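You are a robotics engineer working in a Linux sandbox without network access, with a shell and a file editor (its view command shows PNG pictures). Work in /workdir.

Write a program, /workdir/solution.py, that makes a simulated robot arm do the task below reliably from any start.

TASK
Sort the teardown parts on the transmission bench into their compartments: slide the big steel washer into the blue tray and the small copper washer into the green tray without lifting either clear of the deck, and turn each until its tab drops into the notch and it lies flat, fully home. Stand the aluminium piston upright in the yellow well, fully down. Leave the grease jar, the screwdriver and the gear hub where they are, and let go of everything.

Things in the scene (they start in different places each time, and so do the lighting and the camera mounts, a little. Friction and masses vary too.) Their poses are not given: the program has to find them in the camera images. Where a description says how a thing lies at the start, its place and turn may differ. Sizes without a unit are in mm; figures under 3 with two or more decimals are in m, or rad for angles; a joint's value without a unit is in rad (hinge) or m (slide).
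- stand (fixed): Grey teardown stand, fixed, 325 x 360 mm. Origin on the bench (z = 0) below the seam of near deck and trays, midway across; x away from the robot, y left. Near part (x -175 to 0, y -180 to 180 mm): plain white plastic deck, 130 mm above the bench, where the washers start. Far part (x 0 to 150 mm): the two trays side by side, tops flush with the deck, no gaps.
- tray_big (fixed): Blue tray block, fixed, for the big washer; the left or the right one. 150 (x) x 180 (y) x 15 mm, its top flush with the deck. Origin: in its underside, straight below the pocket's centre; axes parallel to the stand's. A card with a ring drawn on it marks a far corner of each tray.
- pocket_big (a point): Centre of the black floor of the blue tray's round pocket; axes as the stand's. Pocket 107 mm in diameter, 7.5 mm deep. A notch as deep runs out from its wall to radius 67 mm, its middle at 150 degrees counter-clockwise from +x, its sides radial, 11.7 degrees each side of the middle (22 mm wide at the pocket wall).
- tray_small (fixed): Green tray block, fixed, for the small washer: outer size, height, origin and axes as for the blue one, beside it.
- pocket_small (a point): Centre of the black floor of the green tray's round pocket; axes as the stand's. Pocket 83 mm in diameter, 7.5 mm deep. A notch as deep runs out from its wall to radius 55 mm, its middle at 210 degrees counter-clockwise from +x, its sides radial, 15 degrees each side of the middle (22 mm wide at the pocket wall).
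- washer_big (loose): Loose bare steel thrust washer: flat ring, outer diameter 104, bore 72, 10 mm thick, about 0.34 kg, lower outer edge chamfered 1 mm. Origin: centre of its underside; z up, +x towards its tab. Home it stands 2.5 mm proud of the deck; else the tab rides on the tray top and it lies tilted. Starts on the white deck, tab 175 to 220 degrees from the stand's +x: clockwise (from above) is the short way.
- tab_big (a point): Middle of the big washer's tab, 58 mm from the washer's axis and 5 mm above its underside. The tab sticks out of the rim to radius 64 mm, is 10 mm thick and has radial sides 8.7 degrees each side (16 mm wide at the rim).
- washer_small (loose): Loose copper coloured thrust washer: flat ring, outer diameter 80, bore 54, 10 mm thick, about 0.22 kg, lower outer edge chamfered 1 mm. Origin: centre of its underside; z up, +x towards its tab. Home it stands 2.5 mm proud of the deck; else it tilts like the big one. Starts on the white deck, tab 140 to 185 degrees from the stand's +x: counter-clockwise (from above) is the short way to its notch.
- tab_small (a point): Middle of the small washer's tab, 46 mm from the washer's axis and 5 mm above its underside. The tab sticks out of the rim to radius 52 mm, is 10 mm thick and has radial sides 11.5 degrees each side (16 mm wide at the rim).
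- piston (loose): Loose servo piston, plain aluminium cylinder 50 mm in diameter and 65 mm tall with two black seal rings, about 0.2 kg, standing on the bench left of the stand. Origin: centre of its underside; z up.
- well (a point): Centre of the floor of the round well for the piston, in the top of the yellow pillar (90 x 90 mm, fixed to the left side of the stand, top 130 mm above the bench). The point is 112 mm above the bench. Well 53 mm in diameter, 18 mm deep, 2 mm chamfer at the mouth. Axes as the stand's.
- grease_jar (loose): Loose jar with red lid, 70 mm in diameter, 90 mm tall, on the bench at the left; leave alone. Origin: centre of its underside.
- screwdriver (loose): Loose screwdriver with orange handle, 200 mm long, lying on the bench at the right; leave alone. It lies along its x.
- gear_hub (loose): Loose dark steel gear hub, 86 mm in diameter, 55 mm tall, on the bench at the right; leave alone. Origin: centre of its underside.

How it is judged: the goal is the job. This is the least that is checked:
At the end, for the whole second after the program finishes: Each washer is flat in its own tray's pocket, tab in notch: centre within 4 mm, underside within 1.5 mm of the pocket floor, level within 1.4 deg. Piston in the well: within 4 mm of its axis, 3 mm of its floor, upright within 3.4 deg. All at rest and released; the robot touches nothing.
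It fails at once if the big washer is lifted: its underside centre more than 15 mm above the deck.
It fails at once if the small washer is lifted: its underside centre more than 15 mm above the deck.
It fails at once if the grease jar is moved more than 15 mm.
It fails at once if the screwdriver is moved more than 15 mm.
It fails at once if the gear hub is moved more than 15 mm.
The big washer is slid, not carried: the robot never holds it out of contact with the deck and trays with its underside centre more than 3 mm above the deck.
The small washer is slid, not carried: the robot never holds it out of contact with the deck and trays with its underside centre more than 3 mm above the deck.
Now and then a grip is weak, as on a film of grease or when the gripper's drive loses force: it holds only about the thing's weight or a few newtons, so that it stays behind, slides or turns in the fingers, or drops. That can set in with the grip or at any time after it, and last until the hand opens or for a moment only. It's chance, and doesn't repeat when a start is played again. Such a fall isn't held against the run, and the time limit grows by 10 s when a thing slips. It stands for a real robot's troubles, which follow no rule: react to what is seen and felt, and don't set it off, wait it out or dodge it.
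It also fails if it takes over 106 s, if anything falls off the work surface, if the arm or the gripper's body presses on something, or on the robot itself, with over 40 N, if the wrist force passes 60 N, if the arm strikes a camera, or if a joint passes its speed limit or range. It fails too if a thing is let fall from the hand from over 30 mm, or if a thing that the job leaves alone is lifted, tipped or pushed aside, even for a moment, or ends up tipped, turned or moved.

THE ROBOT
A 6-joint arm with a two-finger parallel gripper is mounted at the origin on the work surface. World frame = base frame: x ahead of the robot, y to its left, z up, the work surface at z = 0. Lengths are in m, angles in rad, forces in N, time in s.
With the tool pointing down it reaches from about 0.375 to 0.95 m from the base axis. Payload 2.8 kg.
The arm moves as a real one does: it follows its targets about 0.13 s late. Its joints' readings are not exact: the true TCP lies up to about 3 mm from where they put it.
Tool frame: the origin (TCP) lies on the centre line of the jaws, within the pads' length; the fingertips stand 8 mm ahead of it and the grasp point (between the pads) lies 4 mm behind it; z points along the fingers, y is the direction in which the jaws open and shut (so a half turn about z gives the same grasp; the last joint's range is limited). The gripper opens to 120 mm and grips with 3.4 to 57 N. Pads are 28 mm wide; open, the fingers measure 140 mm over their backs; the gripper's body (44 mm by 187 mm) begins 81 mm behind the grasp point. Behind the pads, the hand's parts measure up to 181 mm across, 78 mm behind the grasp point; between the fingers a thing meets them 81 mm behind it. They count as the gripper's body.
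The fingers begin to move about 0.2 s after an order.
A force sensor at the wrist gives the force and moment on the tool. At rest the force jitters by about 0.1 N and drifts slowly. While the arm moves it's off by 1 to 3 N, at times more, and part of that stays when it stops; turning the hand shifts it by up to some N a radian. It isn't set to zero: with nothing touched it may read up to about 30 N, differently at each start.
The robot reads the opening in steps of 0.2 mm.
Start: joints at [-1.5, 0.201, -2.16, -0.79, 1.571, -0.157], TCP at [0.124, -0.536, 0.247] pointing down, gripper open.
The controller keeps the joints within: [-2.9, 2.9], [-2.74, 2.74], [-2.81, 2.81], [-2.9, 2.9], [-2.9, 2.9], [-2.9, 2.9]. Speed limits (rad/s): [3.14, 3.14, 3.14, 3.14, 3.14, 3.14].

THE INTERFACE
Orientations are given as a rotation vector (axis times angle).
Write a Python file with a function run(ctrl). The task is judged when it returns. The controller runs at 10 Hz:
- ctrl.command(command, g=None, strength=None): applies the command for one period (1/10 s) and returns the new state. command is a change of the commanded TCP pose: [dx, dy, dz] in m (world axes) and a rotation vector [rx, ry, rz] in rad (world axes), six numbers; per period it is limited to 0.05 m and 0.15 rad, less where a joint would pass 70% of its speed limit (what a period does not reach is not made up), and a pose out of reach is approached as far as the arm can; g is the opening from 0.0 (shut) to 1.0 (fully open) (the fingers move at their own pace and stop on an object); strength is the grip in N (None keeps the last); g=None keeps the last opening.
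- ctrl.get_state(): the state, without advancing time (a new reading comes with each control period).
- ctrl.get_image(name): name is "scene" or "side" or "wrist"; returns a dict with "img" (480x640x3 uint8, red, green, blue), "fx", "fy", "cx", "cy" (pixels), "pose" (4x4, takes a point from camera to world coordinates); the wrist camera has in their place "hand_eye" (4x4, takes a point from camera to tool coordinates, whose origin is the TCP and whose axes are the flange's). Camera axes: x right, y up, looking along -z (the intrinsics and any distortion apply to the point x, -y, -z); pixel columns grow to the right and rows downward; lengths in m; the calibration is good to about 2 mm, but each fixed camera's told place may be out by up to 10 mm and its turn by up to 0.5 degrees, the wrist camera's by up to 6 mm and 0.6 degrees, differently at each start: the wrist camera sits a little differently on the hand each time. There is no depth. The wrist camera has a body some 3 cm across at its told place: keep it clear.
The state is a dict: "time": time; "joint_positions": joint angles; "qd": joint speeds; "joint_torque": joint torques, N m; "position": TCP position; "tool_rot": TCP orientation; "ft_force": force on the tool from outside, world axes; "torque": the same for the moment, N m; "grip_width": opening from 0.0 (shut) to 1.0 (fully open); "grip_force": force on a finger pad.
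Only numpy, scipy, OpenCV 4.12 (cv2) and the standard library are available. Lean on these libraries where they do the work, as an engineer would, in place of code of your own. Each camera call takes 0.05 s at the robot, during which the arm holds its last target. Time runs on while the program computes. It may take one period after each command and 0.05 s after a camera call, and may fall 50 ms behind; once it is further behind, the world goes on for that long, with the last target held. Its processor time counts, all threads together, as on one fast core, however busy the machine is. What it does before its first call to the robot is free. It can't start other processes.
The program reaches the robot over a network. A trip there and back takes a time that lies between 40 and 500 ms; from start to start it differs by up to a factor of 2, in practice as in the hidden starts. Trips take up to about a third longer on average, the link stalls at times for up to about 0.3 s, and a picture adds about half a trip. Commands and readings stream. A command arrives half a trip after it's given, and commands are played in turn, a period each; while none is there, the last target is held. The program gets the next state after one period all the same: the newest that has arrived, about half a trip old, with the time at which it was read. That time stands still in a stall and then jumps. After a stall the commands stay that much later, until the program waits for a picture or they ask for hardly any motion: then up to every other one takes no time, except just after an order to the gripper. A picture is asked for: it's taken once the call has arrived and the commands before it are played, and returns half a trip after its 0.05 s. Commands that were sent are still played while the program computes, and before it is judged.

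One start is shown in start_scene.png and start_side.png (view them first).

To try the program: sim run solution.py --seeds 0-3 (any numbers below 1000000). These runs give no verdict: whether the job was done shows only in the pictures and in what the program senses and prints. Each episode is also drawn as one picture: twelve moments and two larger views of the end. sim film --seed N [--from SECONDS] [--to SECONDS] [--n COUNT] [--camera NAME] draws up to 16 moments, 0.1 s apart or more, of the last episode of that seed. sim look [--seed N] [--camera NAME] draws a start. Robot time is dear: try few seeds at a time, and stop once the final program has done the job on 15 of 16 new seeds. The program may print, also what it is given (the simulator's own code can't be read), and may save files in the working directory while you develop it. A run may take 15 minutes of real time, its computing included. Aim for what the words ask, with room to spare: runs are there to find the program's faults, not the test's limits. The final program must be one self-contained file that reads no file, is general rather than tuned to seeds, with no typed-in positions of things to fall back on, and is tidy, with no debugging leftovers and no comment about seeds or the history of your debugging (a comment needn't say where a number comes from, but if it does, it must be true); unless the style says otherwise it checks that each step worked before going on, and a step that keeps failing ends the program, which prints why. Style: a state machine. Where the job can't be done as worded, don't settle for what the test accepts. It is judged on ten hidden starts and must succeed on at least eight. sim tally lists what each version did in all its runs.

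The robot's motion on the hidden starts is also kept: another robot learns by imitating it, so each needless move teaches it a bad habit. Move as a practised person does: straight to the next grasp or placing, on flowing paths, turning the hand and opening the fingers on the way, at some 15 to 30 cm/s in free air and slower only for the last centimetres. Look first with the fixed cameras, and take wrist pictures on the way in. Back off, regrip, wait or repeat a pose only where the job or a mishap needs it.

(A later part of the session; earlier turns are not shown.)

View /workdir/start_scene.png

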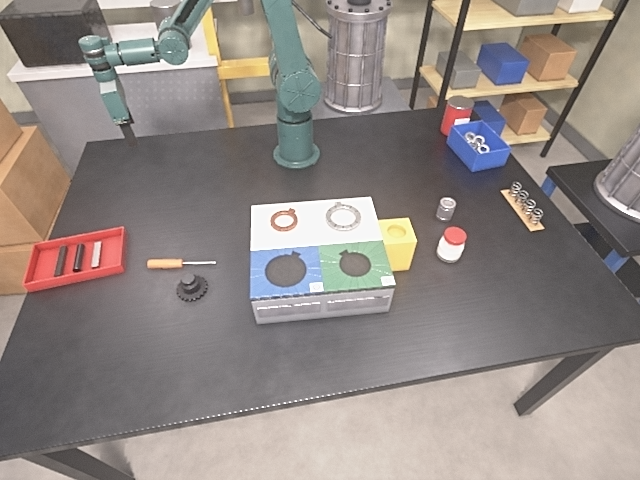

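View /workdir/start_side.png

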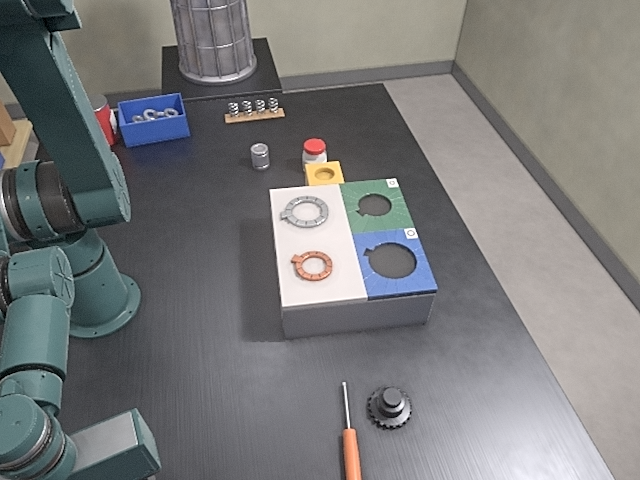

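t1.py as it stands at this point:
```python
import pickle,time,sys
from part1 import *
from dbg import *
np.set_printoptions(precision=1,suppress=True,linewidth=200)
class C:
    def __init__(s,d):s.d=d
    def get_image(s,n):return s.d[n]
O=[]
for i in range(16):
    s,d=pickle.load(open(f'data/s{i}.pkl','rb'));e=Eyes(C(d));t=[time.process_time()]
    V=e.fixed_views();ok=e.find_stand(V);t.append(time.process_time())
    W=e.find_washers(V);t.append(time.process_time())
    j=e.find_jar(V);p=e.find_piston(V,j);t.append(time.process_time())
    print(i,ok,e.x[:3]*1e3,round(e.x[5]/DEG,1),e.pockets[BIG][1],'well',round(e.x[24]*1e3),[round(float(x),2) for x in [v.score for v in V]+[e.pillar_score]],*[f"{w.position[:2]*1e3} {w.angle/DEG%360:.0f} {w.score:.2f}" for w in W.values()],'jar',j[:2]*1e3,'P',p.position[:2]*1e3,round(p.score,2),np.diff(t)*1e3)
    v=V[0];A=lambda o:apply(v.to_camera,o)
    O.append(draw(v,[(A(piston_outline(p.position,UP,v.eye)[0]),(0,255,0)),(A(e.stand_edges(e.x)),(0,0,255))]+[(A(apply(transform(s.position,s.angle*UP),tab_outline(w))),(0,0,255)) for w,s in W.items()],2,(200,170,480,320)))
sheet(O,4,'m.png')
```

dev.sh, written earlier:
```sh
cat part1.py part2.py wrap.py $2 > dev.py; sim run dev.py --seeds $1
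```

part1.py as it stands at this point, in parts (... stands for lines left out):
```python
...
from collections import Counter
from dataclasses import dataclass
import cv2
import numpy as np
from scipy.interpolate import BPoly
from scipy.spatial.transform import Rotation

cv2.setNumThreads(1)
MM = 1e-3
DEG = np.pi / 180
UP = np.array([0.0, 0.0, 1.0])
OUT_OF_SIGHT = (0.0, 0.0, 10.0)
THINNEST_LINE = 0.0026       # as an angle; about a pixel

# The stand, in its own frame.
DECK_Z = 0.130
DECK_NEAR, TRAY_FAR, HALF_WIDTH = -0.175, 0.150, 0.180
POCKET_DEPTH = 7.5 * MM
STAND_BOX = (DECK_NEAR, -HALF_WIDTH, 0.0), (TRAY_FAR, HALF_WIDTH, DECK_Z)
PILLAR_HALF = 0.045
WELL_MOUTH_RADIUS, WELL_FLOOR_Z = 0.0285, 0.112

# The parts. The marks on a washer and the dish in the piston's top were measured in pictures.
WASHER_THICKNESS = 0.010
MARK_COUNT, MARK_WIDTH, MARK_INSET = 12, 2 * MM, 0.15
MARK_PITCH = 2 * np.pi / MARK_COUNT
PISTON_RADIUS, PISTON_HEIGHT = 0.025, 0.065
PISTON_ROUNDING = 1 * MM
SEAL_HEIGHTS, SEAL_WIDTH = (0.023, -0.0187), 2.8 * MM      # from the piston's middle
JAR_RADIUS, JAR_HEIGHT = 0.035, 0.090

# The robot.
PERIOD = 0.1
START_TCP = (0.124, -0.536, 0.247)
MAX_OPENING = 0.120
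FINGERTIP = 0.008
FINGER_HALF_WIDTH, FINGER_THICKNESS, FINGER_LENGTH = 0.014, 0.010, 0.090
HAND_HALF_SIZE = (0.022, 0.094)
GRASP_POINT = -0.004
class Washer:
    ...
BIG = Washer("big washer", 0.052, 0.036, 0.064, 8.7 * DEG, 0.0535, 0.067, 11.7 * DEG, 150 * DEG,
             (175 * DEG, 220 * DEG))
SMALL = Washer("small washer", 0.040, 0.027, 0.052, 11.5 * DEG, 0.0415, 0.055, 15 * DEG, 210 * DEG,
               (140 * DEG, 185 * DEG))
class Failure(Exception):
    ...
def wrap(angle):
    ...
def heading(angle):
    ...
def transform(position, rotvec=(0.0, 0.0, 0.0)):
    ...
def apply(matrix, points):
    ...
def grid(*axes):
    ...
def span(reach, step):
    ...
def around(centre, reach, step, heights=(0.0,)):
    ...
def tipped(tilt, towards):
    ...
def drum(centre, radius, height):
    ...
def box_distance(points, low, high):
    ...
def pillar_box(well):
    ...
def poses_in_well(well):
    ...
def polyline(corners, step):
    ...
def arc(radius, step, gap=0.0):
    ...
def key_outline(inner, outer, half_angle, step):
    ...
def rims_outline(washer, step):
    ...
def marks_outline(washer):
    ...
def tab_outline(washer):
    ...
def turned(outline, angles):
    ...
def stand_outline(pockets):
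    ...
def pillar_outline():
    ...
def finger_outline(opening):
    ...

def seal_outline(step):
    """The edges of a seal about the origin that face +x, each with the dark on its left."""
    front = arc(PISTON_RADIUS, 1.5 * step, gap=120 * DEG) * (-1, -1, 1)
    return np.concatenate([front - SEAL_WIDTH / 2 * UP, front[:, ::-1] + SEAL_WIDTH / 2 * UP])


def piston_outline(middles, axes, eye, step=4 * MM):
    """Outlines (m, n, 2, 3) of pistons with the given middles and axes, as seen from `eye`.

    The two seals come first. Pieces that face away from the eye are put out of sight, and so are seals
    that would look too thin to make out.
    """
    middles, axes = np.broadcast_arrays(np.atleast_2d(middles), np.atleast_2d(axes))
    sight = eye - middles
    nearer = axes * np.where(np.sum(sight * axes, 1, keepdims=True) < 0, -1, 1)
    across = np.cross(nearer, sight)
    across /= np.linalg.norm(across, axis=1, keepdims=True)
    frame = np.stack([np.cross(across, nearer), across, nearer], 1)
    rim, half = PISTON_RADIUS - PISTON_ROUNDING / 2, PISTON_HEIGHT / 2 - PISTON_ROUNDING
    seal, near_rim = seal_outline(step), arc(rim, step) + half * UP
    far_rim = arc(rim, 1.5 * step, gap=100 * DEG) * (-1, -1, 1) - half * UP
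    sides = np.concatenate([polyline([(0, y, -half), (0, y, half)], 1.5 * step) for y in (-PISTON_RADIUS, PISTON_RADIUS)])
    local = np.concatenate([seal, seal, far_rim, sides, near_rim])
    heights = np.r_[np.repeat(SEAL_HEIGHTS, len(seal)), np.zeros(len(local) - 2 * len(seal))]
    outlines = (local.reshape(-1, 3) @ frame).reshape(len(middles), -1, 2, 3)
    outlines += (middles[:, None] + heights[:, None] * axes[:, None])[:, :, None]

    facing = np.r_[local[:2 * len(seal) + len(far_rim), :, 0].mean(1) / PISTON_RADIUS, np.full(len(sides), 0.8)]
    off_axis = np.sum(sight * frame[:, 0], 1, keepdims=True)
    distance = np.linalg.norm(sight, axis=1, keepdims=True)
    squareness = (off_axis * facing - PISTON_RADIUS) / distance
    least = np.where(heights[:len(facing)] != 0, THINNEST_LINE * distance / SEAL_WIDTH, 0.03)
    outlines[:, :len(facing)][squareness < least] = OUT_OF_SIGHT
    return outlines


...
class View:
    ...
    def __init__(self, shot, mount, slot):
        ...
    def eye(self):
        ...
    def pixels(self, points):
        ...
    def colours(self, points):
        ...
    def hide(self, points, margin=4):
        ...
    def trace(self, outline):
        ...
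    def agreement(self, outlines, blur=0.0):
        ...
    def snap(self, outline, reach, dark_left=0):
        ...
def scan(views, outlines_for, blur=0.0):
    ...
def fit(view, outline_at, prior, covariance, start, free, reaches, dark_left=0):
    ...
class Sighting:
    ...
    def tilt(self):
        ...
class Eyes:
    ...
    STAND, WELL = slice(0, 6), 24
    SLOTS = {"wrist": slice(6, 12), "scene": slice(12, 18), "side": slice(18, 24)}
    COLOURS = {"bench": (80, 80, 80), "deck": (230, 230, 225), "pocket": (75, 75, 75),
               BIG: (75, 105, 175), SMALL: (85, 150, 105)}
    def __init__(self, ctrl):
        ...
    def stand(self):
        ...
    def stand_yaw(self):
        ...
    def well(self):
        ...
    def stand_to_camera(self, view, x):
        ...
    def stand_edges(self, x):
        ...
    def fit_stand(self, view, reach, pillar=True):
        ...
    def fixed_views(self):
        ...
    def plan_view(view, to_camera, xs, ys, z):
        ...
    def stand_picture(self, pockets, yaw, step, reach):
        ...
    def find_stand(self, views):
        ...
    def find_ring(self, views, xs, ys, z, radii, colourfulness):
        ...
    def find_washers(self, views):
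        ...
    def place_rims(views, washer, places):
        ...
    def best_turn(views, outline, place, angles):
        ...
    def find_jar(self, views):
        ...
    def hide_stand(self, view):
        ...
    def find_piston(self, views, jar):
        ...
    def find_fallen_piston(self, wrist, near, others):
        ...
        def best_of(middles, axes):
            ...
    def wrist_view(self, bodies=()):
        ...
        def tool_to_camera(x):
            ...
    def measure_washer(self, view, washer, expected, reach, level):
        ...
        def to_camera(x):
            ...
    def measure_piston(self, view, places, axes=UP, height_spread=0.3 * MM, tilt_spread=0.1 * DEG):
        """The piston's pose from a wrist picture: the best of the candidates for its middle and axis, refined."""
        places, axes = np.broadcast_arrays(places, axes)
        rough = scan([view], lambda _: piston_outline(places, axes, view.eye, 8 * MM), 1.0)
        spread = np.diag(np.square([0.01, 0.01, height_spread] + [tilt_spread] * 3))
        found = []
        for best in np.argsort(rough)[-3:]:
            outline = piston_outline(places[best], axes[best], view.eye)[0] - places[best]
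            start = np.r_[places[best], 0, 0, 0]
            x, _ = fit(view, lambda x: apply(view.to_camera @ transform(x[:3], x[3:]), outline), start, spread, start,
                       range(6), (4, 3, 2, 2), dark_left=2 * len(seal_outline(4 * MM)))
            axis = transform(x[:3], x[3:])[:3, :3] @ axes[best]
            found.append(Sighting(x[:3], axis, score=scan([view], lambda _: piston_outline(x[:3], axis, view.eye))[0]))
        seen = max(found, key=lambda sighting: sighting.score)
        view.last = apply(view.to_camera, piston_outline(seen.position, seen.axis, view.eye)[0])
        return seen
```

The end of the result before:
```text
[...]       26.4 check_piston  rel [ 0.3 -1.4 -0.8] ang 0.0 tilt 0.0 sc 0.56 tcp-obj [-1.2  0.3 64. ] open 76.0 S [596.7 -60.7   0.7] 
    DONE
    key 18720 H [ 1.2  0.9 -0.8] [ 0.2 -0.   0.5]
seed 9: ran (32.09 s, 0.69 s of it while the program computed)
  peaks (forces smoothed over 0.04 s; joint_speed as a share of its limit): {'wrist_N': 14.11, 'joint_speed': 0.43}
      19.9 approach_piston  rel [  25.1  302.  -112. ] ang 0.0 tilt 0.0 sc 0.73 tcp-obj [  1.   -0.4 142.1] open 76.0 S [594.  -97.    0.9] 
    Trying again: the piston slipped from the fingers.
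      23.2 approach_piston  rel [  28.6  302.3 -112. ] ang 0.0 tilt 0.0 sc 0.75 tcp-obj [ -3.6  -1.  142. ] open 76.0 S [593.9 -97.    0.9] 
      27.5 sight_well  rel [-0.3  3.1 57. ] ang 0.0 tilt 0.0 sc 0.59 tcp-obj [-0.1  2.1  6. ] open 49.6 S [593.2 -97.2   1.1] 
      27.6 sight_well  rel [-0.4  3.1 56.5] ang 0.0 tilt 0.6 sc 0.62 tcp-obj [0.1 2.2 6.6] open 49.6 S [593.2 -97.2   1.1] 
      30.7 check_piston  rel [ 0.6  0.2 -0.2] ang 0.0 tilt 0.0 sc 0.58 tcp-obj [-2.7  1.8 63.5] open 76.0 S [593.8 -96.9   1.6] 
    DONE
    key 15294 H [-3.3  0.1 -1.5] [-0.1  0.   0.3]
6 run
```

```bash
cd /workdir; grep "_washer" o.txt | cut -c1-200; python3 t7.py 18720 74142 44163 | grep -v fixed; ls -t pics | head -3; cp pics/$(ls -t pics | grep '_4.png' | head -1) a.png
```

View /workdir/m.png

View /workdir/a.png

```text
      4.0 approach_washer small washer rel [-161.4 -185.1    7.5] ang 171.4 tilt 0.0 sc 0.76 tcp-obj [ -1.4 -12.1  66.1] open 13.9 S [583.5  49.9  -1. ] [-8.1 66.2]
      8.8 turn_washer small washer rel [ 1.  -0.3  2.6] ang 200.6 tilt 6.3 sc 0.81 tcp-obj [ 0.8 -0.2 11.4] open 26.6 S [582.2  50.5  -1.2] [-10.5  55.7]
      10.2 check_washer small washer rel [ 1.6 -0.1 -1.1] ang 207.5 tilt 0.2 sc 0.83 tcp-obj [-0.8 -0.2 11.6] open 14.1 S [581.9  50.6  -1.4] [-13.8  72.9]
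      12.0 approach_washer big washer rel [-163.8  187.5    7.5] ang 218.5 tilt 0.0 sc 0.81 tcp-obj [ 1.6 -0.3 64.9] open 35.3 S [582.   50.5  -1.6] [-10.5  62.2]
      17.1 turn_washer big washer rel [-0.1  0.8  4. ] ang 160.1 tilt 4.8 sc 0.90 tcp-obj [-0.1 -1.8  9.3] open 47.6 S [582.7  50.1  -1.4] [-10.4  63.3]
      18.5 check_washer big washer rel [ 0.4  1.8 -1.7] ang 150.1 tilt 0.8 sc 0.88 tcp-obj [-1.8 -1.  11.8] open 35.5 S [583.   49.8  -1.5] [-10.5  87.5]
      4.0 approach_washer small washer rel [-160.2  186.6    7.5] ang 164.6 tilt 0.0 sc 0.78 tcp-obj [ 1.7 -8.7 65.3] open 13.9 S [569.1 -73.5  -0.1] [-18.8  30.9]
      8.8 turn_washer small washer rel [-2.  -0.1  2.4] ang 195.4 tilt 5.9 sc 0.82 tcp-obj [ 1.4 -0.4 10.6] open 27.0 S [569.8 -73.2   0.2] [-18.6  50.1]
      10.3 check_washer small washer rel [-0.1 -1.5 -1. ] ang 209.4 tilt 0.4 sc 0.81 tcp-obj [ 0.2  0.6 10.4] open 14.1 S [570.  -72.8   0.2] [-10.5 101. ]
      12.1 approach_washer big washer rel [-169.8 -177.2    7.5] ang 192.8 tilt 0.0 sc 0.80 tcp-obj [ 3.5  0.8 65.2] open 35.3 S [569.3 -74.    0.1] [-0.9 56.1]
      16.9 turn_washer big washer rel [-1.  -0.6  2.4] ang 160.7 tilt 5.4 sc 0.90 tcp-obj [ 1.1 -0.1 10.8] open 47.8 S [569.5 -72.7   0.1] [-4.3 61.7]
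      18.4 check_washer big washer rel [ 0.6  0.4 -2. ] ang 150.6 tilt 0.3 sc 0.89 tcp-obj [-0.4 -1.3 11.4] open 35.5 S [569.2 -72.8   0.1] [-10.5 112.1]
      3.7 approach_washer small washer rel [-175.6    5.7    7.5] ang 167.8 tilt 0.0 sc 0.82 tcp-obj [ 1.7  1.7 63.6] open 13.9 S [ 580.5 -108.7    1.5] [-7.2 54.5]
      8.1 turn_washer small washer rel [-0.3 -0.7  2.1] ang 198.8 tilt 5.9 sc 0.84 tcp-obj [ 0.6  0.1 10.6] open 27.2 S [ 580.2 -107.9    1.8] [-14.5  58.8]
      9.7 check_washer small washer rel [ 0.8 -1.  -1.9] ang 209.8 tilt 0.4 sc 0.87 tcp-obj [ 0.1  0.6 12.5] open 14.1 S [ 580.4 -107.8    2. ] [ 0.2 69.1]
      11.8 approach_washer big washer rel [-160.2    5.1    7.5] ang 177.4 tilt 0.0 sc 0.83 tcp-obj [ 2.1 -2.3 64.6] open 35.3 S [ 580.2 -107.5    2.2] [-10.5  60.5]
      15.8 turn_washer big washer rel [-0.7  0.3  2.8] ang 160.6 tilt 5.2 sc 0.91 tcp-obj [ 0.9  0.3 10.5] open 48.2 S [ 579.8 -107.8    2.1] [-5.8 65.3]
      17.3 check_washer big washer rel [ 1.1  0.7 -1.8] ang 150.9 tilt 0.5 sc 0.90 tcp-obj [-0.3 -0.6 11.6] open 35.5 S [ 579.6 -107.8    2. ] [-10.5  88.9]
      4.0 approach_washer small washer rel [-164.  -178.     7.5] ang 149.2 tilt 0.0 sc 0.74 tcp-obj [-0.2 -2.9 64.4] open 13.9 S [594.1  53.7   0.5] [-20.9  51.1]
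      8.9 turn_washer small washer rel [-0.6 -0.2  2.6] ang 198.8 tilt 5.8 sc 0.76 tcp-obj [ 0.9  0.9 10.1] open 26.8 S [594.   53.7   0.9] [-10.5  70.2]
      10.3 check_washer small washer rel [ 0.4  0.  -1.6] ang 209.3 tilt 0.5 sc 0.83 tcp-obj [-0.2  0.4 11.3] open 14.1 S [593.8  54.2   0.9] [-17.   97.8]
      12.2 approach_washer big washer rel [-170.9  180.     7.5] ang 219.7 tilt 0.0 sc 0.83 tcp-obj [ 1.8 -1.4 65. ] open 35.3 S [593.6  53.8   0.8] [ 1.8 65.2]
      17.3 turn_washer big washer rel [-1.1  0.7  4.3] ang 159.8 tilt 4.1 sc 0.89 tcp-obj [ 0.6 -1.   8.9] open 47.8 S [593.9  53.9   0.8] [ 5.2 27.9]
      18.7 check_washer big washer rel [ 0.2  0.7 -0.5] ang 150.7 tilt 0.3 sc 0.90 tcp-obj [-0.2 -1.8 10.1] open 35.5 S [593.8  54.    0.7] [-10.5 112.9]
      3.5 approach_washer small washer rel [-167.7    2.1    7.5] ang 180.4 tilt 0.0 sc 0.80 tcp-obj [  3.2 -11.3  65.3] open 13.9 S [598.5 -62.4   0.2] [-11.9  74.5]
      7.5 turn_washer small washer rel [-0.9 -1.6  3. ] ang 199.8 tilt 7.0 sc 0.82 tcp-obj [ 1.2  0.  10. ] open 26.8 S [598.2 -60.9   0.4] [-10.5  58. ]
      8.8 check_washer small washer rel [ 0.2 -1.2 -1.5] ang 209.1 tilt 0.9 sc 0.85 tcp-obj [ 0.4  1.2 11.2] open 14.1 S [598.4 -60.8   0.5] [13.7 87.9]
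      10.9 approach_washer big washer rel [-175.7    5.5    7.5] ang 186.7 tilt 0.0 sc 0.84 tcp-obj [ 4.5 -0.6 65.4] open 35.3 S [597.1 -61.6   0.3] [-10.5  83.5]
      15.0 turn_washer big washer rel [-1.   0.6  3.1] ang 158.6 tilt 4.9 sc 0.90 tcp-obj [ 0.8 -0.6 10.3] open 47.8 S [597.5 -61.    0.4] [ 6.3 72.6]
      16.3 check_washer big washer rel [ 0.   0.8 -1.1] ang 151.3 tilt 0.2 sc 0.91 tcp-obj [-0.9 -1.5 10.3] open 35.5 S [597.2 -61.6   0. ] [-10.5  97.1]
      3.6 approach_washer small washer rel [-165.5   -3.     7.5] ang 152.4 tilt 0.0 sc 0.77 tcp-obj [-2.3  0.8 64.2] open 13.9 S [593.5 -97.8   0.4] [ 1.2 34.9]
      8.0 turn_washer small washer rel [-1.  -0.8  2.6] ang 199.7 tilt 6.0 sc 0.85 tcp-obj [ 0.9  0.1 10.4] open 27.0 S [593.9 -97.    0.7] [-11.   50.9]
      9.4 check_washer small washer rel [-0.1 -1.2 -1.1] ang 209.3 tilt 1.3 sc 0.86 tcp-obj [-0.2  1.6 10.2] open 14.1 S [593.9 -96.7   0.7] [ 5.2 62.9]
      11.5 approach_washer big washer rel [-163.1    7.8    7.5] ang 189.4 tilt 0.0 sc 0.82 tcp-obj [ 1.8 -0.7 65.4] open 35.3 S [593.4 -97.2   0.5] [16.4 81.9]
      15.7 turn_washer big washer rel [-0.1  1.2  2. ] ang 159.5 tilt 4.8 sc 0.91 tcp-obj [ 0.2 -1.2 11.4] open 48.0 S [593.8 -96.9   0.7] [-6.4 46.3]
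      17.1 check_washer big washer rel [-0.   0.7 -1.5] ang 151.2 tilt 0.4 sc 0.90 tcp-obj [-0.7 -1.2 11.2] open 35.5 S [594.  -97.    0.8] [-10.5  78.4]
  8 approach_piston | [-203.6  462.    32.6] t0.0 a-26 s0.91 0.1
  9 sight_well | [-1.8  1.1 -0. ] t0.0 a-75 s0.44 | [-0.5  0.4  1.8] t0.0 a70 s0.48 | [ -3.5  -8.9 -24.3] t4.6 a79 s0.49 0.42
  10 check_piston | [-29.6 223.6 143.7] t0.0 a-146 s0.56 0.13
  8 approach_piston | [-138.   538.1   32.6] t0.0 a-2 s0.90 0.09
  9 sight_well | [-0.4 -0.8  0.1] t0.0 a30 s0.54 | [-0.4 -1.2  1.4] t0.0 a21 s0.56 | [-0.4 -1.3  1.6] t0.2 a-12 s0.55 0.41
  10 check_piston | [-29.7 224.9 144.6] t0.0 a-69 s0.59 0.11
  8 approach_piston | [-26.7 352.7  32.6] t0.0 a-111 s0.78 0.09
  9 sight_well | [-0.8 -0.4  0.1] t0.0 a23 s0.63 | [-0.9 -0.6  0.5] t0.0 a38 s0.63 | [-1.  -0.6  0.4] t0.5 a26 s0.64 0.41
  10 check_piston | [-29.  225.9 142.7] t0.0 a-97 s0.67 0.07
film_42_9.png
film_42_8.png
film_42_7.png
```

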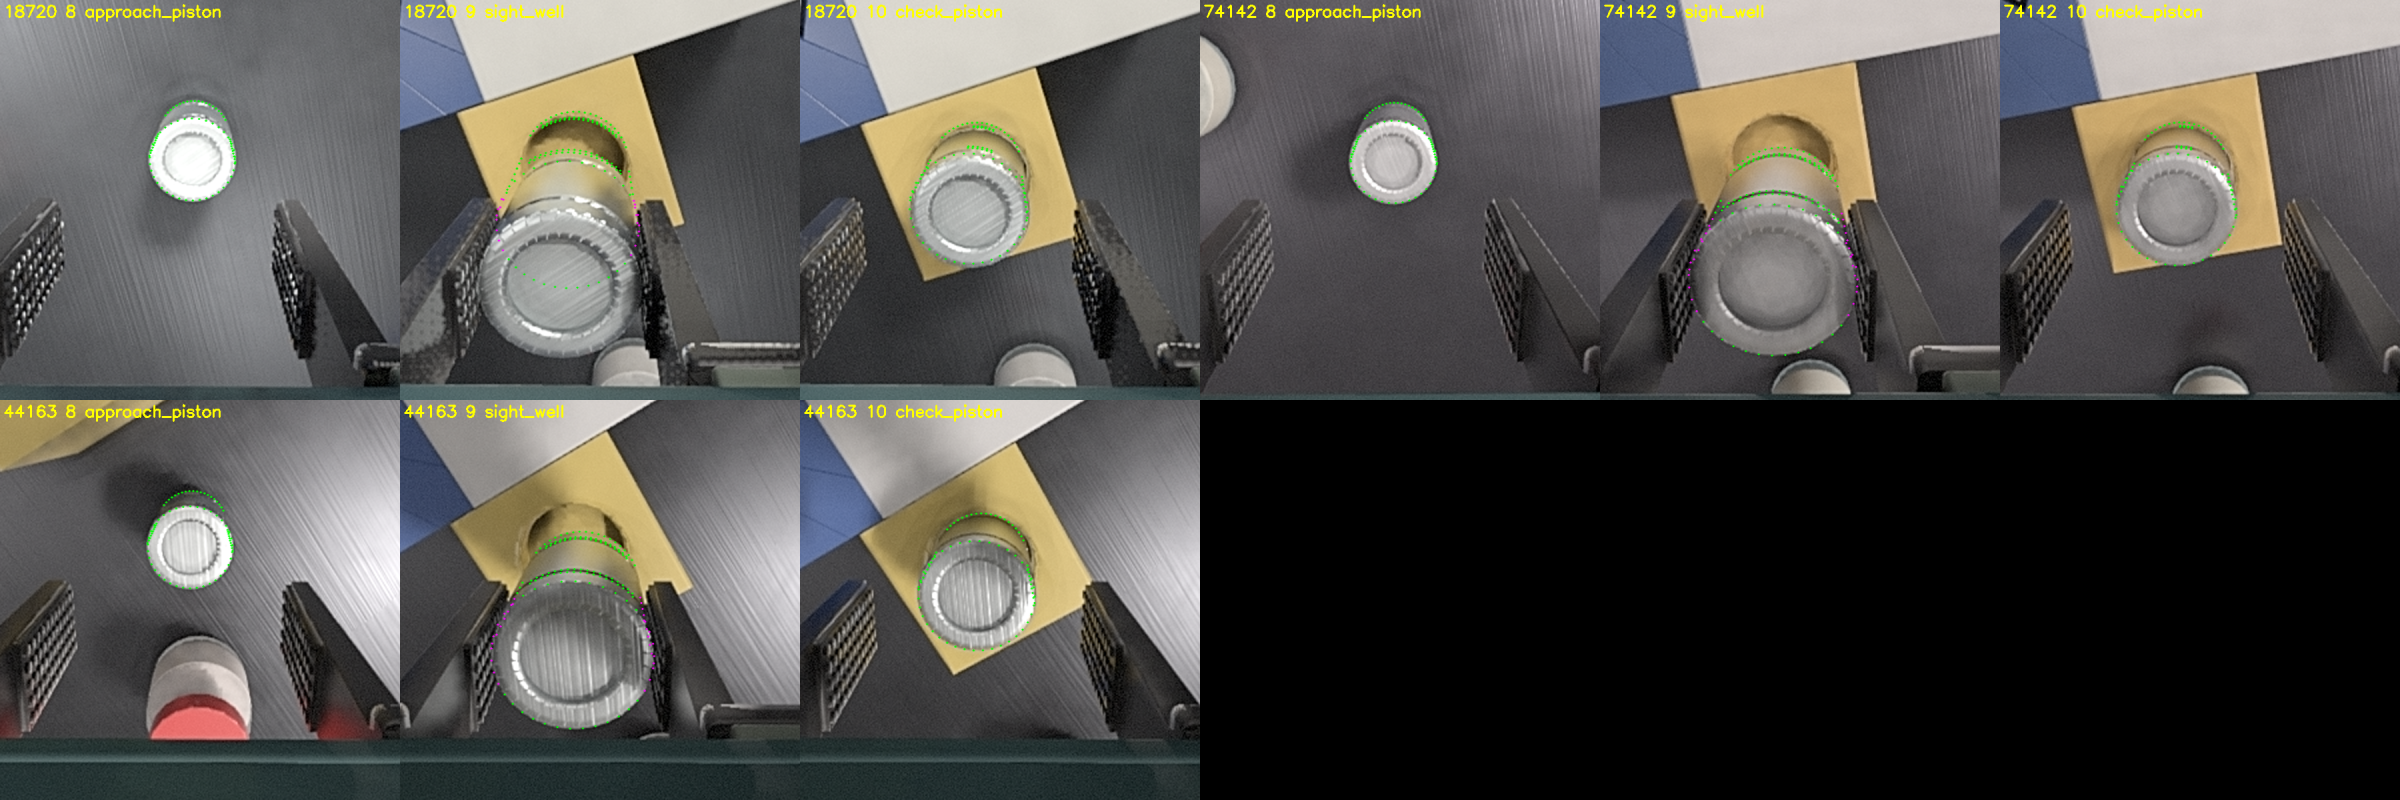

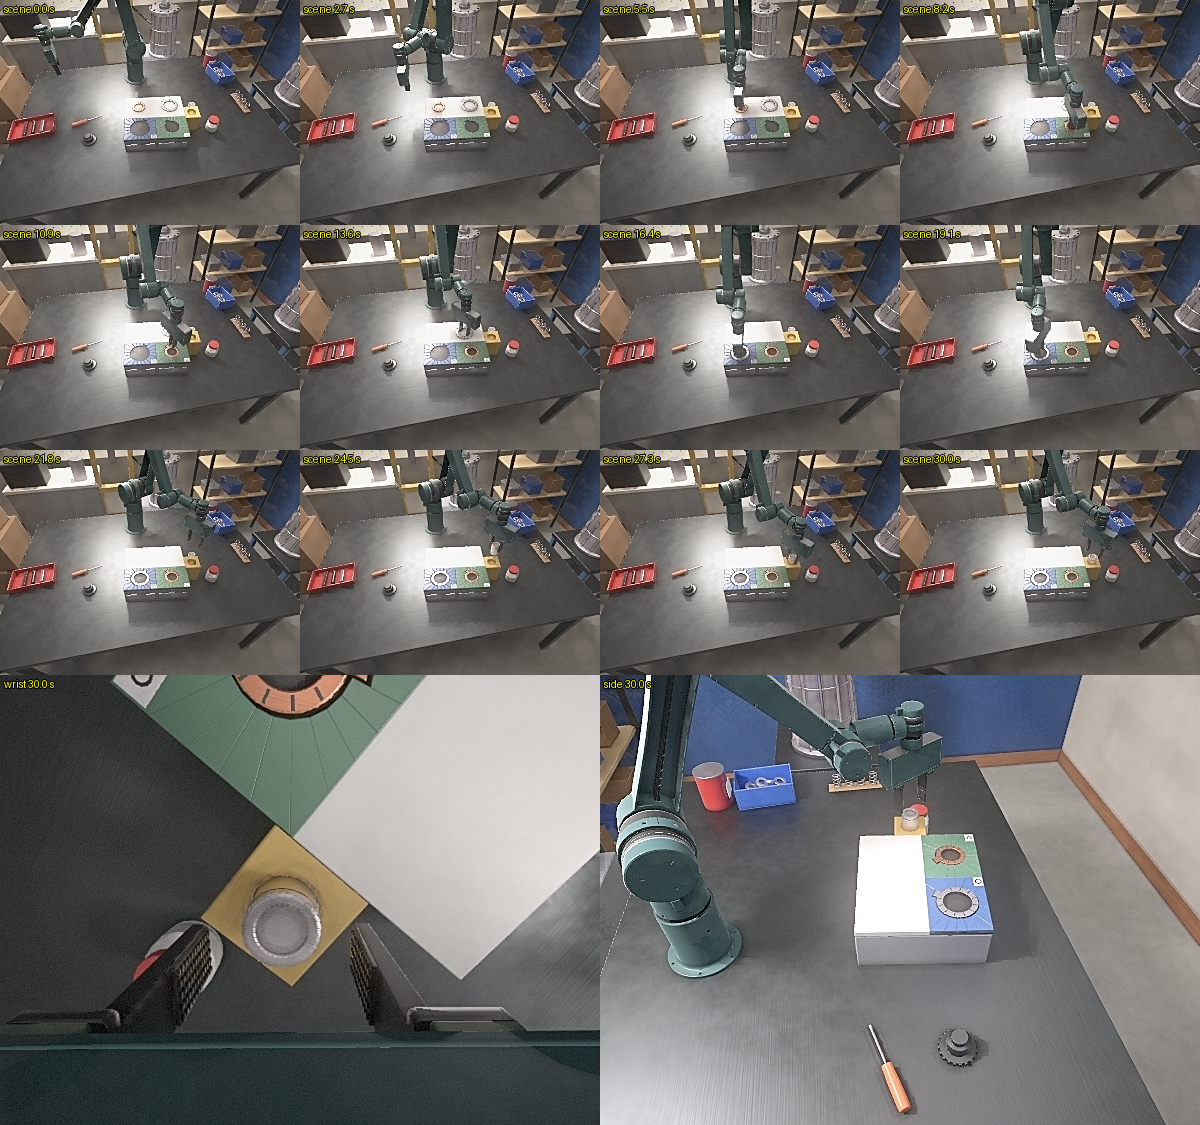

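```bash
cd /workdir; python3 - <<'E'
s=open('part1.py').read()
s=s.replace('''    local = np.concatenate([seal, seal, far_rim, sides, near_rim])
''','''    dish = arc(DISH_RADIUS, step) + PISTON_HEIGHT / 2 * UP
    local = np.concatenate([seal, seal, far_rim, sides, near_rim, dish])
''')
s=s.replace('''    outlines[:, :len(facing)][squareness < least] = OUT_OF_SIGHT
''','''    outlines[:, :len(facing)][squareness < least] = OUT_OF_SIGHT
    outlines[np.sum(sight * axes, 1) < distance[:, 0] / 2, -len(dish):] = OUT_OF_SIGHT
''')
s=s.replace("The two seals come first. Pieces that face away from the eye are put out of sight, and so are seals\n    that would look too thin to make out.","The two seals come first, the dish in the top last. Pieces that face away from the eye are put out of\n    sight, and so are seals that would look too thin to make out.")
s=s.replace("PISTON_ROUNDING = 1 * MM","PISTON_ROUNDING, DISH_RADIUS = 1 * MM, 0.016")
s=s.replace('''            outline = piston_outline(places[best], axes[best], view.eye)[0] - places[best]
''','''            outline = piston_outline(places[best], axes[best], view.eye)[0, :-dish] - places[best]
''').replace('''        found = []
        for best in np.argsort(rough)''','''        seals = 2 * len(seal_outline(PISTON_STEP))
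        dish = len(arc(DISH_RADIUS, PISTON_STEP))       # too soft an edge to measure by
        found = []
        for best in np.argsort(rough)''').replace("dark_left=2 * len(seal_outline(4 * MM))","dark_left=seals").replace("eye, step=4 * MM):","eye, step=PISTON_STEP):")
s=s.replace("OUT_OF_SIGHT = (","PISTON_STEP = 4 * MM\nOUT_OF_SIGHT = (")
open('part1.py','w').write(s)
E
python3 t1.py | sed 's/.*jar//' | cut -c14-36 | tr '\n' ' '; python3 t7.py 18720 74142 72441 37 8140| grep -v fixed
cat > mish.py <<'E'

# development only: first turn of each washer with slack fingers; first insertion 4 mm off
_seen=set()
_turn=Job.turn_washer;_ins=Job.insert_piston
def turn_washer(self):
    if self.washer not in _seen:
        _seen.add(self.washer);self.GRIP_PLAY=1.0*MM
    return _turn(self)
_chk=Job.check_washer
def check_washer(self):
    self.GRIP_PLAY=Job.GRIP_PLAY;return _chk(self)
def insert_piston(self):
    if 'p' not in _seen:
        _seen.add('p');self.piston.position=self.piston.position+(-.002,.004,0)
    return _ins(self)
Job.turn_washer=turn_washer;Job.insert_piston=insert_piston;Job.check_washer=check_washer
E
bash dev.sh 10,12 mish.py | cut -c1-150;  bash dev.sh 13,15 topple.py | grep -v _washer| cut -c1-150
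```

```text
P [-132.  437.] 0.62 [2 P [ 26. 347.] 0.41 [478 P [-232.  341.] 0.67 [4 P [-140.  409.] 0.71 [4 P [-162.  265.] 0.35 [4 P [-30. 355.] 0.48 [484 P [-134.  535.] 0.7 [40 P [-154.  305.] 0.53 [4 P [-198.  459.] 0.75 [4 P [ -4. 527.] 0.64 [425 P [-156.  431.] 0.62 [4 P [-304.  537.] 0.7 [41 P [-132.  323.] 0.61 [4 P [-230.  373.] 0.6 [47 P [-22. 503.] 0.73 [467 P [-178.  475.] 0.79 [4   8 approach_piston | [-203.7  462.    32.6] t0.0 a-19 s0.79 0.13
  9 sight_well | [-0.6  1.   0. ] t0.0 a80 s0.44 | [-0.5  0.4  1.8] t0.0 a70 s0.48 | [ 0.2  1.7 -3.5] t0.8 a70 s0.46 0.66
  10 check_piston | [-31.4 224.  146. ] t0.0 a-2 s0.60 0.08
  8 approach_piston | [-138.   538.2   32.6] t0.0 a1 s0.85 0.09
  9 sight_well | [-0.4 -0.8  0.1] t0.0 a30 s0.54 | [-0.3 -1.1  1.1] t0.0 a39 s0.54 | [-0.4 -1.2  1.2] t0.3 a-13 s0.53 0.41
  10 check_piston | [-29.7 224.9 144.6] t0.0 a-69 s0.57 0.11
  8 approach_piston | [-131.8  435.1   32.5] t0.0 a-69 s0.70 0.1
  9 sight_well | [ 0.8 -1.9 -0.1] t0.0 a95 s0.56 | [ 0.7 -1.7 -0.8] t0.0 a99 s0.58 | [ 0.5 -1.7 -1.1] t0.4 a68 s0.60 0.6
  10 sight_well | [ 0.9 -1.2  0. ] t0.0 a107 s0.24 | [ 1.2 -2.4  2.8] t0.0 a127 s0.24 | [-0.6  0.2 -3.5] t8.3 a115 s0.50 0.57
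  11 sight_well | [-1.7  3.5  0. ] t0.0 a66 s0.37 | [-0.3  0.7  6.7] t0.0 a86 s0.48 | [-0.9  1.   6.2] t1.9 a142 s0.55 0.52
  12 check_piston | [-28.8 225.9 145.6] t0.0 a63 s0.53 0.09
  8 approach_piston | [-232.4  339.2   32.6] t0.0 a-102 s0.68 0.11
  9 sight_well | [-0.1 -1.3  0.1] t0.0 a62 s0.54 | [-0.5 -1.8  1.7] t0.0 a49 s0.56 | [-0.2 -0.9 -1.8] t0.8 a33 s0.54 0.49
  10 check_piston | [-29.7 224.7 143.7] t0.0 a-112 s0.56 0.08
  2 approach_piston | [-303.4  548.1   32.5] t0.0 a-40 s0.78 0.14
    [52.2 27.2 25.5 24.4 24.1 23.8 23.3 23.1]
  3 search_piston | [-303.9  537.    32.5] t0.0 a0 s0.52 12.58
  6 approach_piston | [-303.9  547.2   32.6] t0.0 a-53 s0.78 0.11
    [44.3 37.2 23.4 23.1 21.8 21.1 19.4 18.9]
  7 search_piston | [-324.   568.9   25. ] t90.0 a120 s0.44 12.8
  10 approach_piston | [-320.3  570.7   24.7] t89.9 a114 s0.82 | [-321.   572.3   24.7] t84.6 a-67 s0.66 0.19
  11 sight_well | [-2.7  3.1 -0. ] t0.0 a-77 s0.34 | [  0.1  -1.4 -10.8] t0.0 a-6 s0.48 | [ 1.5 -2.5 -5.6] t5.4 a-68 s0.60 0.35
  12 sight_well | [-0.5  3.1 -0. ] t0.0 a-76 s0.31 | [-0.9  2.9 -5.9] t0.0 a-16 s0.37 | [ 3.5 -7.  -0.7] t24.3 a117 s0.54 0.41
  13 check_piston | [-29.9 226.3 142.4] t0.0 a-46 s0.20 0.1
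    [49.6 26.5 19.2 18.2 17.9 17.5 16.6 16.2]
  14 search_piston | [-18.1 190.7 162.5] t0.0 a0 s0.50 9.88
  17 approach_piston | [-75.7 416.7  32.5] t0.0 a37 s0.31 0.14
  18 approach_piston | [-77.3 417.9  32.5] t0.0 a49 s0.31 0.11
  19 approach_piston | [-77.6 422.   32.5] t0.0 a55 s0.31 0.1
  20 approach_piston | [-75.5 423.4  32.5] t0.0 a38 s0.34 0.1
seed 10: ran (42.63 s, 0.82 s of it while the program computed)
  peaks (forces smoothed over 0.04 s; joint_speed as a share of its limit): {'wrist_N': 27.94, 'joint_speed': 0.44}
  printed:
      3.7 approach_washer small washer rel [-165.1 -186.     7.5] ang 150.1 tilt 0.0 sc 0.78 tcp-obj [ 2.   3.4 65.9] open 13.9 S [565.6 -61.2  -0.9] 
      8.7 turn_washer small washer rel [1.1 0.1 2. ] ang 153.1 tilt 5.3 sc 0.84 tcp-obj [ 1.  -0.8 11.6] open 23.9 S [564.1 -60.2  -1. ] [-26.2 -17.2]
      10.8 check_washer small washer rel [ 0.8 -1.   1.9] ang 153.4 tilt 3.8 sc 0.82 tcp-obj [0.8 1.2 8.7] open 13.9 S [563.5 -60.2  -1.2] [-5.2  7.6]
    Trying again: the small washer is not home.
      14.5 turn_washer small washer rel [-0.9  0.8  3.2] ang 200.0 tilt 5.6 sc 0.84 tcp-obj [ 0.4 -0.9  9.9] open 26.4 S [564.  -60.1  -1. ] [-10.5  5
      15.9 check_washer small washer rel [-0.7  0.6 -2.7] ang 210.1 tilt 0.3 sc 0.80 tcp-obj [ 1.  -0.8 13.6] open 14.1 S [563.8 -60.2  -1.2] [-13.   
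      17.8 approach_washer big washer rel [-164.5  185.2    7.5] ang 181.7 tilt 0.0 sc 0.79 tcp-obj [ 1.4 -1.9 65. ] open 35.3 S [563.9 -59.9  -1.2] [
      22.3 turn_washer big washer rel [-1.1  2.1  2.9] ang 178.4 tilt 5.3 sc 0.89 tcp-obj [ 0.6 -1.6 10.7] open 44.1 S [564.7 -60.5  -1.1] [ 1.1 63.3]
      24.1 check_washer big washer rel [-1.   1.2  2.9] ang 177.8 tilt 5.1 sc 0.90 tcp-obj [-0.2 -2.3  7.4] open 35.3 S [565.2 -60.8  -0.9] [-1.6 86.5
    Trying again: the big washer is not home.
      26.7 turn_washer big washer rel [0.6 1.5 4. ] ang 161.1 tilt 6.4 sc 0.87 tcp-obj [-0.1 -1.2  9.9] open 47.4 S [564.8 -60.7  -1. ] [-13.8  63.6]
      28.2 check_washer big washer rel [ 1.1  0.  -1.3] ang 150.5 tilt 0.6 sc 0.90 tcp-obj [-0.4 -1.5 13.3] open 35.5 S [564.2 -60.4  -1.5] [-10.5  90
      31.4 approach_piston  rel [-126.3  206.7 -112. ] ang 0.0 tilt 0.0 sc 0.78 tcp-obj [  0.4  -1.2 142. ] open 76.0 S [564.2 -60.4  -1.4] 
      35.4 sight_well  rel [-1.8  4.7 57.2] ang 0.0 tilt 0.0 sc 0.62 tcp-obj [0.  0.6 5.7] open 49.6 S [563.8 -60.5  -1.2] 
      35.5 sight_well  rel [-2.   4.1 58.1] ang 0.0 tilt 0.5 sc 0.63 tcp-obj [0.2 1.1 4.8] open 49.6 S [563.8 -60.5  -1.2] 
    Trying again: the piston caught at the mouth of the well.
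      38.1 sight_well  rel [-0.2 -4.  57. ] ang 0.0 tilt 0.0 sc 0.50 tcp-obj [1.2 0.1 4.7] open 49.6 S [564.  -60.2  -0.8] 
      38.2 sight_well  rel [ 0.6 -5.1 57.1] ang 0.0 tilt 0.8 sc 0.68 tcp-obj [0.3 1.2 4.6] open 49.6 S [564.  -60.2  -0.8] 
      41.3 check_piston  rel [1.  0.  0.8] ang 0.0 tilt 0.0 sc 0.62 tcp-obj [-2.1  0.8 61.3] open 76.0 S [564.3 -60.   -0.5] 
    DONE
    key 53740 H [2.  1.4 2.1] [ 0.2 -0.3  0.1]
seed 12: ran (75.81 s, 2.99 s of it while the program computed)
  peaks (forces smoothed over 0.04 s; joint_speed as a share of its limit): {'wrist_N': 17.58, 'joint_speed': 0.44}
  printed:
      4.7 approach_washer big washer rel [-174.8  178.7    7.5] ang 196.2 tilt 0.0 sc 0.84 tcp-obj [-1.7 -4.2 62.9] open 35.3 S [612.6  97.6   1.7] [-
      9.4 turn_washer big washer rel [-1.8  0.2  2.8] ang 192.0 tilt 4.8 sc 0.92 tcp-obj [ 1.3 -0.6 10. ] open 44.1 S [613.3  97.9   2. ] [-12.5  85.9
      11.4 check_washer big washer rel [-1.5 -0.4  2.5] ang 191.4 tilt 5.1 sc 0.91 tcp-obj [ 2.3 -1.5  8.1] open 35.3 S [613.7  98.5   2. ] [-14.8  94
    Trying again: the big washer is not home.
      14.6 turn_washer big washer rel [-2.3  1.1  2.8] ang 160.5 tilt 4.9 sc 0.92 tcp-obj [ 0.7 -0.7 10.4] open 47.8 S [614.2  97.9   2.1] [ 5.3 63. ]
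      16.1 check_washer big washer rel [ 1.5  1.3 -1.8] ang 151.9 tilt 0.5 sc 0.92 tcp-obj [-0.1 -0.2 11.9] open 35.5 S [614.   97.8   2.1] [-10.5 103
      17.9 approach_washer small washer rel [-161.3 -183.6    7.5] ang 169.7 tilt 0.0 sc 0.82 tcp-obj [ 4.1 -0.3 65.3] open 13.9 S [613.2  97.3   1.9]
      22.7 turn_washer small washer rel [-1.  -1.6  3.2] ang 172.9 tilt 6.2 sc 0.88 tcp-obj [ 1.3  0.8 10.7] open 23.9 S [613.2  98.    1.7] [-7.3 54.
      24.6 check_washer small washer rel [-0.8 -0.8  3. ] ang 173.7 tilt 6.1 sc 0.88 tcp-obj [0.5 1.9 7.5] open 13.9 S [613.5  98.3   1.6] [-15.7   5.
    Trying again: the small washer is not home.
      27.6 turn_washer small washer rel [-1.5 -0.5  3.7] ang 199.2 tilt 6.1 sc 0.85 tcp-obj [0.7 0.9 9.3] open 27.2 S [613.2  97.9   1.6] [-12.8  48.9
      29.1 check_washer small washer rel [ 1.6 -0.4 -0.2] ang 209.1 tilt 1.1 sc 0.86 tcp-obj [-0.7  0.7 10.2] open 14.1 S [613.5  98.5   1.7] [-17.5  
      31.5 approach_piston  rel [-101.7   98.6 -112. ] ang 0.0 tilt 0.0 sc 0.71 tcp-obj [  2.1  -1.1 141.9] open 76.0 S [612.5  99.3   1.9] 
      35.2 sight_well  rel [-4.2  5.6 57.1] ang 0.0 tilt 0.0 sc 0.32 tcp-obj [0.1 0.3 6.1] open 49.6 S [613.   98.1   1.7] 
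      35.3 sight_well  rel [ 2.2 -3.  29.3] ang 0.0 tilt 5.0 sc 0.42 tcp-obj [-6.4  8.9 34. ] open 49.6 S [613.   98.1   1.7] 
    Trying again: the piston has turned in the fingers.
      39.8 approach_piston  rel [ -76.3 -113.3   18. ] ang 0.0 tilt 0.0 sc 0.07 tcp-obj [ 19.4 -21.5  79.9] open 76.0 S [613.1  98.1   1.8] 
    Trying again: the wrist camera did not find the piston.
      44.2 approach_piston  rel [-91.2 -69.4  10.6] ang 0.0 tilt 89.8 sc 0.74 tcp-obj [ 1.7  0.9 80.2] open 76.0 S [612.8  98.    2.2] 
      44.2 approach_piston  rel [-93.  -66.   10.5] ang 0.0 tilt 88.9 sc 0.56 tcp-obj [ 3.5 -2.5 80.3] open 76.0 S [612.8  98.    2.2] 
      52.1 approach_piston  rel [ -56.9 -135.6   18. ] ang 0.0 tilt 0.0 sc 0.51 tcp-obj [ 0.5 -0.  82.5] open 76.0 S [613.2  98.2   2.1] 
      55.3 sight_well  rel [ 2.  -2.8 57. ] ang 0.0 tilt 0.0 sc 0.42 tcp-obj [ 0.9 -1.9  6.1] open 49.6 S [613.   98.4   2. ] 
      55.3 sight_well  rel [ 2.8 -6.  59.2] ang 0.0 tilt 5.2 sc 0.52 tcp-obj [0.1 1.3 3.9] open 49.6 S [613.   98.4   2. ] 
    Trying again: the piston has turned in the fingers.
      60.4 approach_piston  rel [ -55.2 -131.3   18. ] ang 0.0 tilt 0.0 sc 0.50 tcp-obj [-1.8 -3.3 79.7] open 76.0 S [613.2  98.    2.1] 
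      63.4 sight_well  rel [ 1.8 -2.3 56.9] ang 0.0 tilt 0.0 sc 0.41 tcp-obj [ 1.1 -2.3  6. ] open 49.6 S [613.   98.2   2. ] 
      63.5 sight_well  rel [ 2.7 -5.4 58.9] ang 0.0 tilt 5.1 sc 0.49 tcp-obj [0.3 0.8 4. ] open 49.6 S [613.   98.2   2. ] 
    Trying again: the piston caught at the mouth of the well.
      66.1 sight_well  rel [ 1.9 -3.3 57.1] ang 0.0 tilt 0.0 sc 0.32 tcp-obj [ 0.5 -3.1  5.4] open 49.6 S [612.8  98.2   2. ] 
      66.2 sight_well  rel [-1.   1.3 29.9] ang 0.0 tilt 15.7 sc 0.50 tcp-obj [ 3.3 -7.7 32.7] open 49.6 S [612.8  98.2   2. ] 
    Trying again: the piston has turned in the fingers.
      71.3 approach_piston  rel [ -63.4 -126.9   18. ] ang 0.0 tilt 0.0 sc 0.51 tcp-obj [ 6.6 -8.1 81.2] open 76.0 S [612.8  97.9   1.3] 
      74.3 sight_well  rel [ 2.  -4.9 57. ] ang 0.0 tilt 0.0 sc 0.42 tcp-obj [ 0.6 -0.1  5.6] open 49.6 S [612.8  98.6   1.4] 
      74.4 sight_well  rel [ 3.8 -7.9 61. ] ang 0.0 tilt 4.7 sc 0.57 tcp-obj [-1.2  3.   1.7] open 49.6 S [612.8  98.6   1.4] 
    FAIL the piston has turned in the fingers, 4 times
    key 22673 H [-0.9 -1.5 -3.2] [ 0.1 -0.2  0.3]
seed 10 drawn, picture: /workdir/pics/film_44_10.png
seed 12 drawn, picture: /workdir/pics/film_44_12.png
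2 run
seed 13: ran (58.66 s, 2.69 s of it while the program computed)
  peaks (forces smoothed over 0.04 s; joint_speed as a share of its limit): {'wrist_N': 21.77, 'joint_speed': 0.64}
  printed:
    Trying again: the small washer is not on the fingers.
      25.9 approach_piston  rel [-201.8  147.2 -112. ] ang 0.0 tilt 0.0 sc 0.48 tcp-obj [  2.    0.4 142.6] open 76.0 S [629.6   5.4   0.6] 
    Trying again: the wrist camera did not find the piston.
    fallen [-230.3  372.8   32.5] [  0.   0. 100.] 0.56
      30.5 approach_piston  rel [-200.7  147.1 -112. ] ang 0.0 tilt 0.0 sc 0.52 tcp-obj [  1.2   1.  142.8] open 76.0 S [628.6   5.2   0.5] 
    fallen [-222.6  400.1   25. ] [25.9 96.6  0. ] 0.42
      41.7 approach_piston  rel [-197.   176.2 -119.9] ang 0.0 tilt 89.5 sc 0.78 tcp-obj [  6.5  -0.9 152. ] open 76.0 S [628.5   4.9   0.7] 
      41.7 approach_piston  rel [-196.2  181.1 -119.5] ang 0.0 tilt 89.0 sc 0.61 tcp-obj [  5.7  -5.8 151.6] open 76.0 S [628.5   4.9   0.7] 
      50.8 approach_piston  rel [ -56.7 -134.6   18. ] ang 0.0 tilt 0.0 sc 0.59 tcp-obj [-1.3 -2.2 80.3] open 76.0 S [629.1   6.4   0.2] 
      54.0 sight_well  rel [ 1.9 -6.9 57. ] ang 0.0 tilt 0.0 sc 0.39 tcp-obj [0.4 1.5 5.7] open 49.6 S [628.9   7.2   0.4] 
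      54.1 sight_well  rel [ 1.9 -6.8 57.1] ang 0.0 tilt 0.6 sc 0.41 tcp-obj [0.5 1.3 5.6] open 49.6 S [628.9   7.2   0.4] 
      57.3 check_piston  rel [0.2 0.4 1.2] ang 0.0 tilt 0.0 sc 0.64 tcp-obj [-1.2  0.7 62. ] open 76.0 S [629.4   7.4   0.6] 
    DONE
    key 41722 H [-3.7  0.7 -2.7] [-0.2  0.2  0.4]
seed 15: ran (48.67 s, 1.91 s of it while the program computed)
  peaks (forces smoothed over 0.04 s; joint_speed as a share of its limit): {'wrist_N': 13.74, 'joint_speed': 0.7}
  printed:
      20.5 approach_piston  rel [-152.1  252.3 -112. ] ang 0.0 tilt 0.0 sc 0.66 tcp-obj [  4.6  -2.5 142.2] open 76.0 S [578.9 -47.7   0.4] 
    fallen [-182.1  449.3   25. ] [25.9 96.6  0. ] 0.43
      31.6 approach_piston  rel [-155.4  222.4 -119.6] ang 0.0 tilt 89.1 sc 0.58 tcp-obj [  3.5   3.2 150.4] open 76.0 S [579.  -46.6   0.4] 
      31.6 approach_piston  rel [-154.6  226.4 -119.5] ang 0.0 tilt 88.6 sc 0.71 tcp-obj [  2.7  -0.8 150.2] open 76.0 S [579.  -46.6   0.4] 
      40.8 approach_piston  rel [ -53.9 -131.8   18. ] ang 0.0 tilt 0.0 sc 0.54 tcp-obj [-3.   0.9 81.2] open 76.0 S [579.5 -48.6   0.5] 
      43.9 sight_well  rel [ 3.6 -5.2 57.3] ang 0.0 tilt 0.0 sc 0.65 tcp-obj [-0.2  0.7  6. ] open 49.6 S [579.1 -47.4   0.5] 
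      44.0 sight_well  rel [ 3.6 -5.  57.7] ang 0.0 tilt 0.4 sc 0.66 tcp-obj [-0.3  0.5  5.7] open 49.6 S [579.1 -47.4   0.5] 
      47.2 check_piston  rel [0.8 2.2 2.1] ang 0.0 tilt 0.0 sc 0.65 tcp-obj [-2.  -0.4 61.7] open 76.0 S [579.5 -47.4   0.8] 
    DONE
    key 34609 H [ 4.  -1.6 -3.3] [ 0.6 -0.3  0.2]
seed 13 drawn, picture: /workdir/pics/film_46_13.png
seed 15 drawn, picture: /workdir/pics/film_46_15.png
2 run
```

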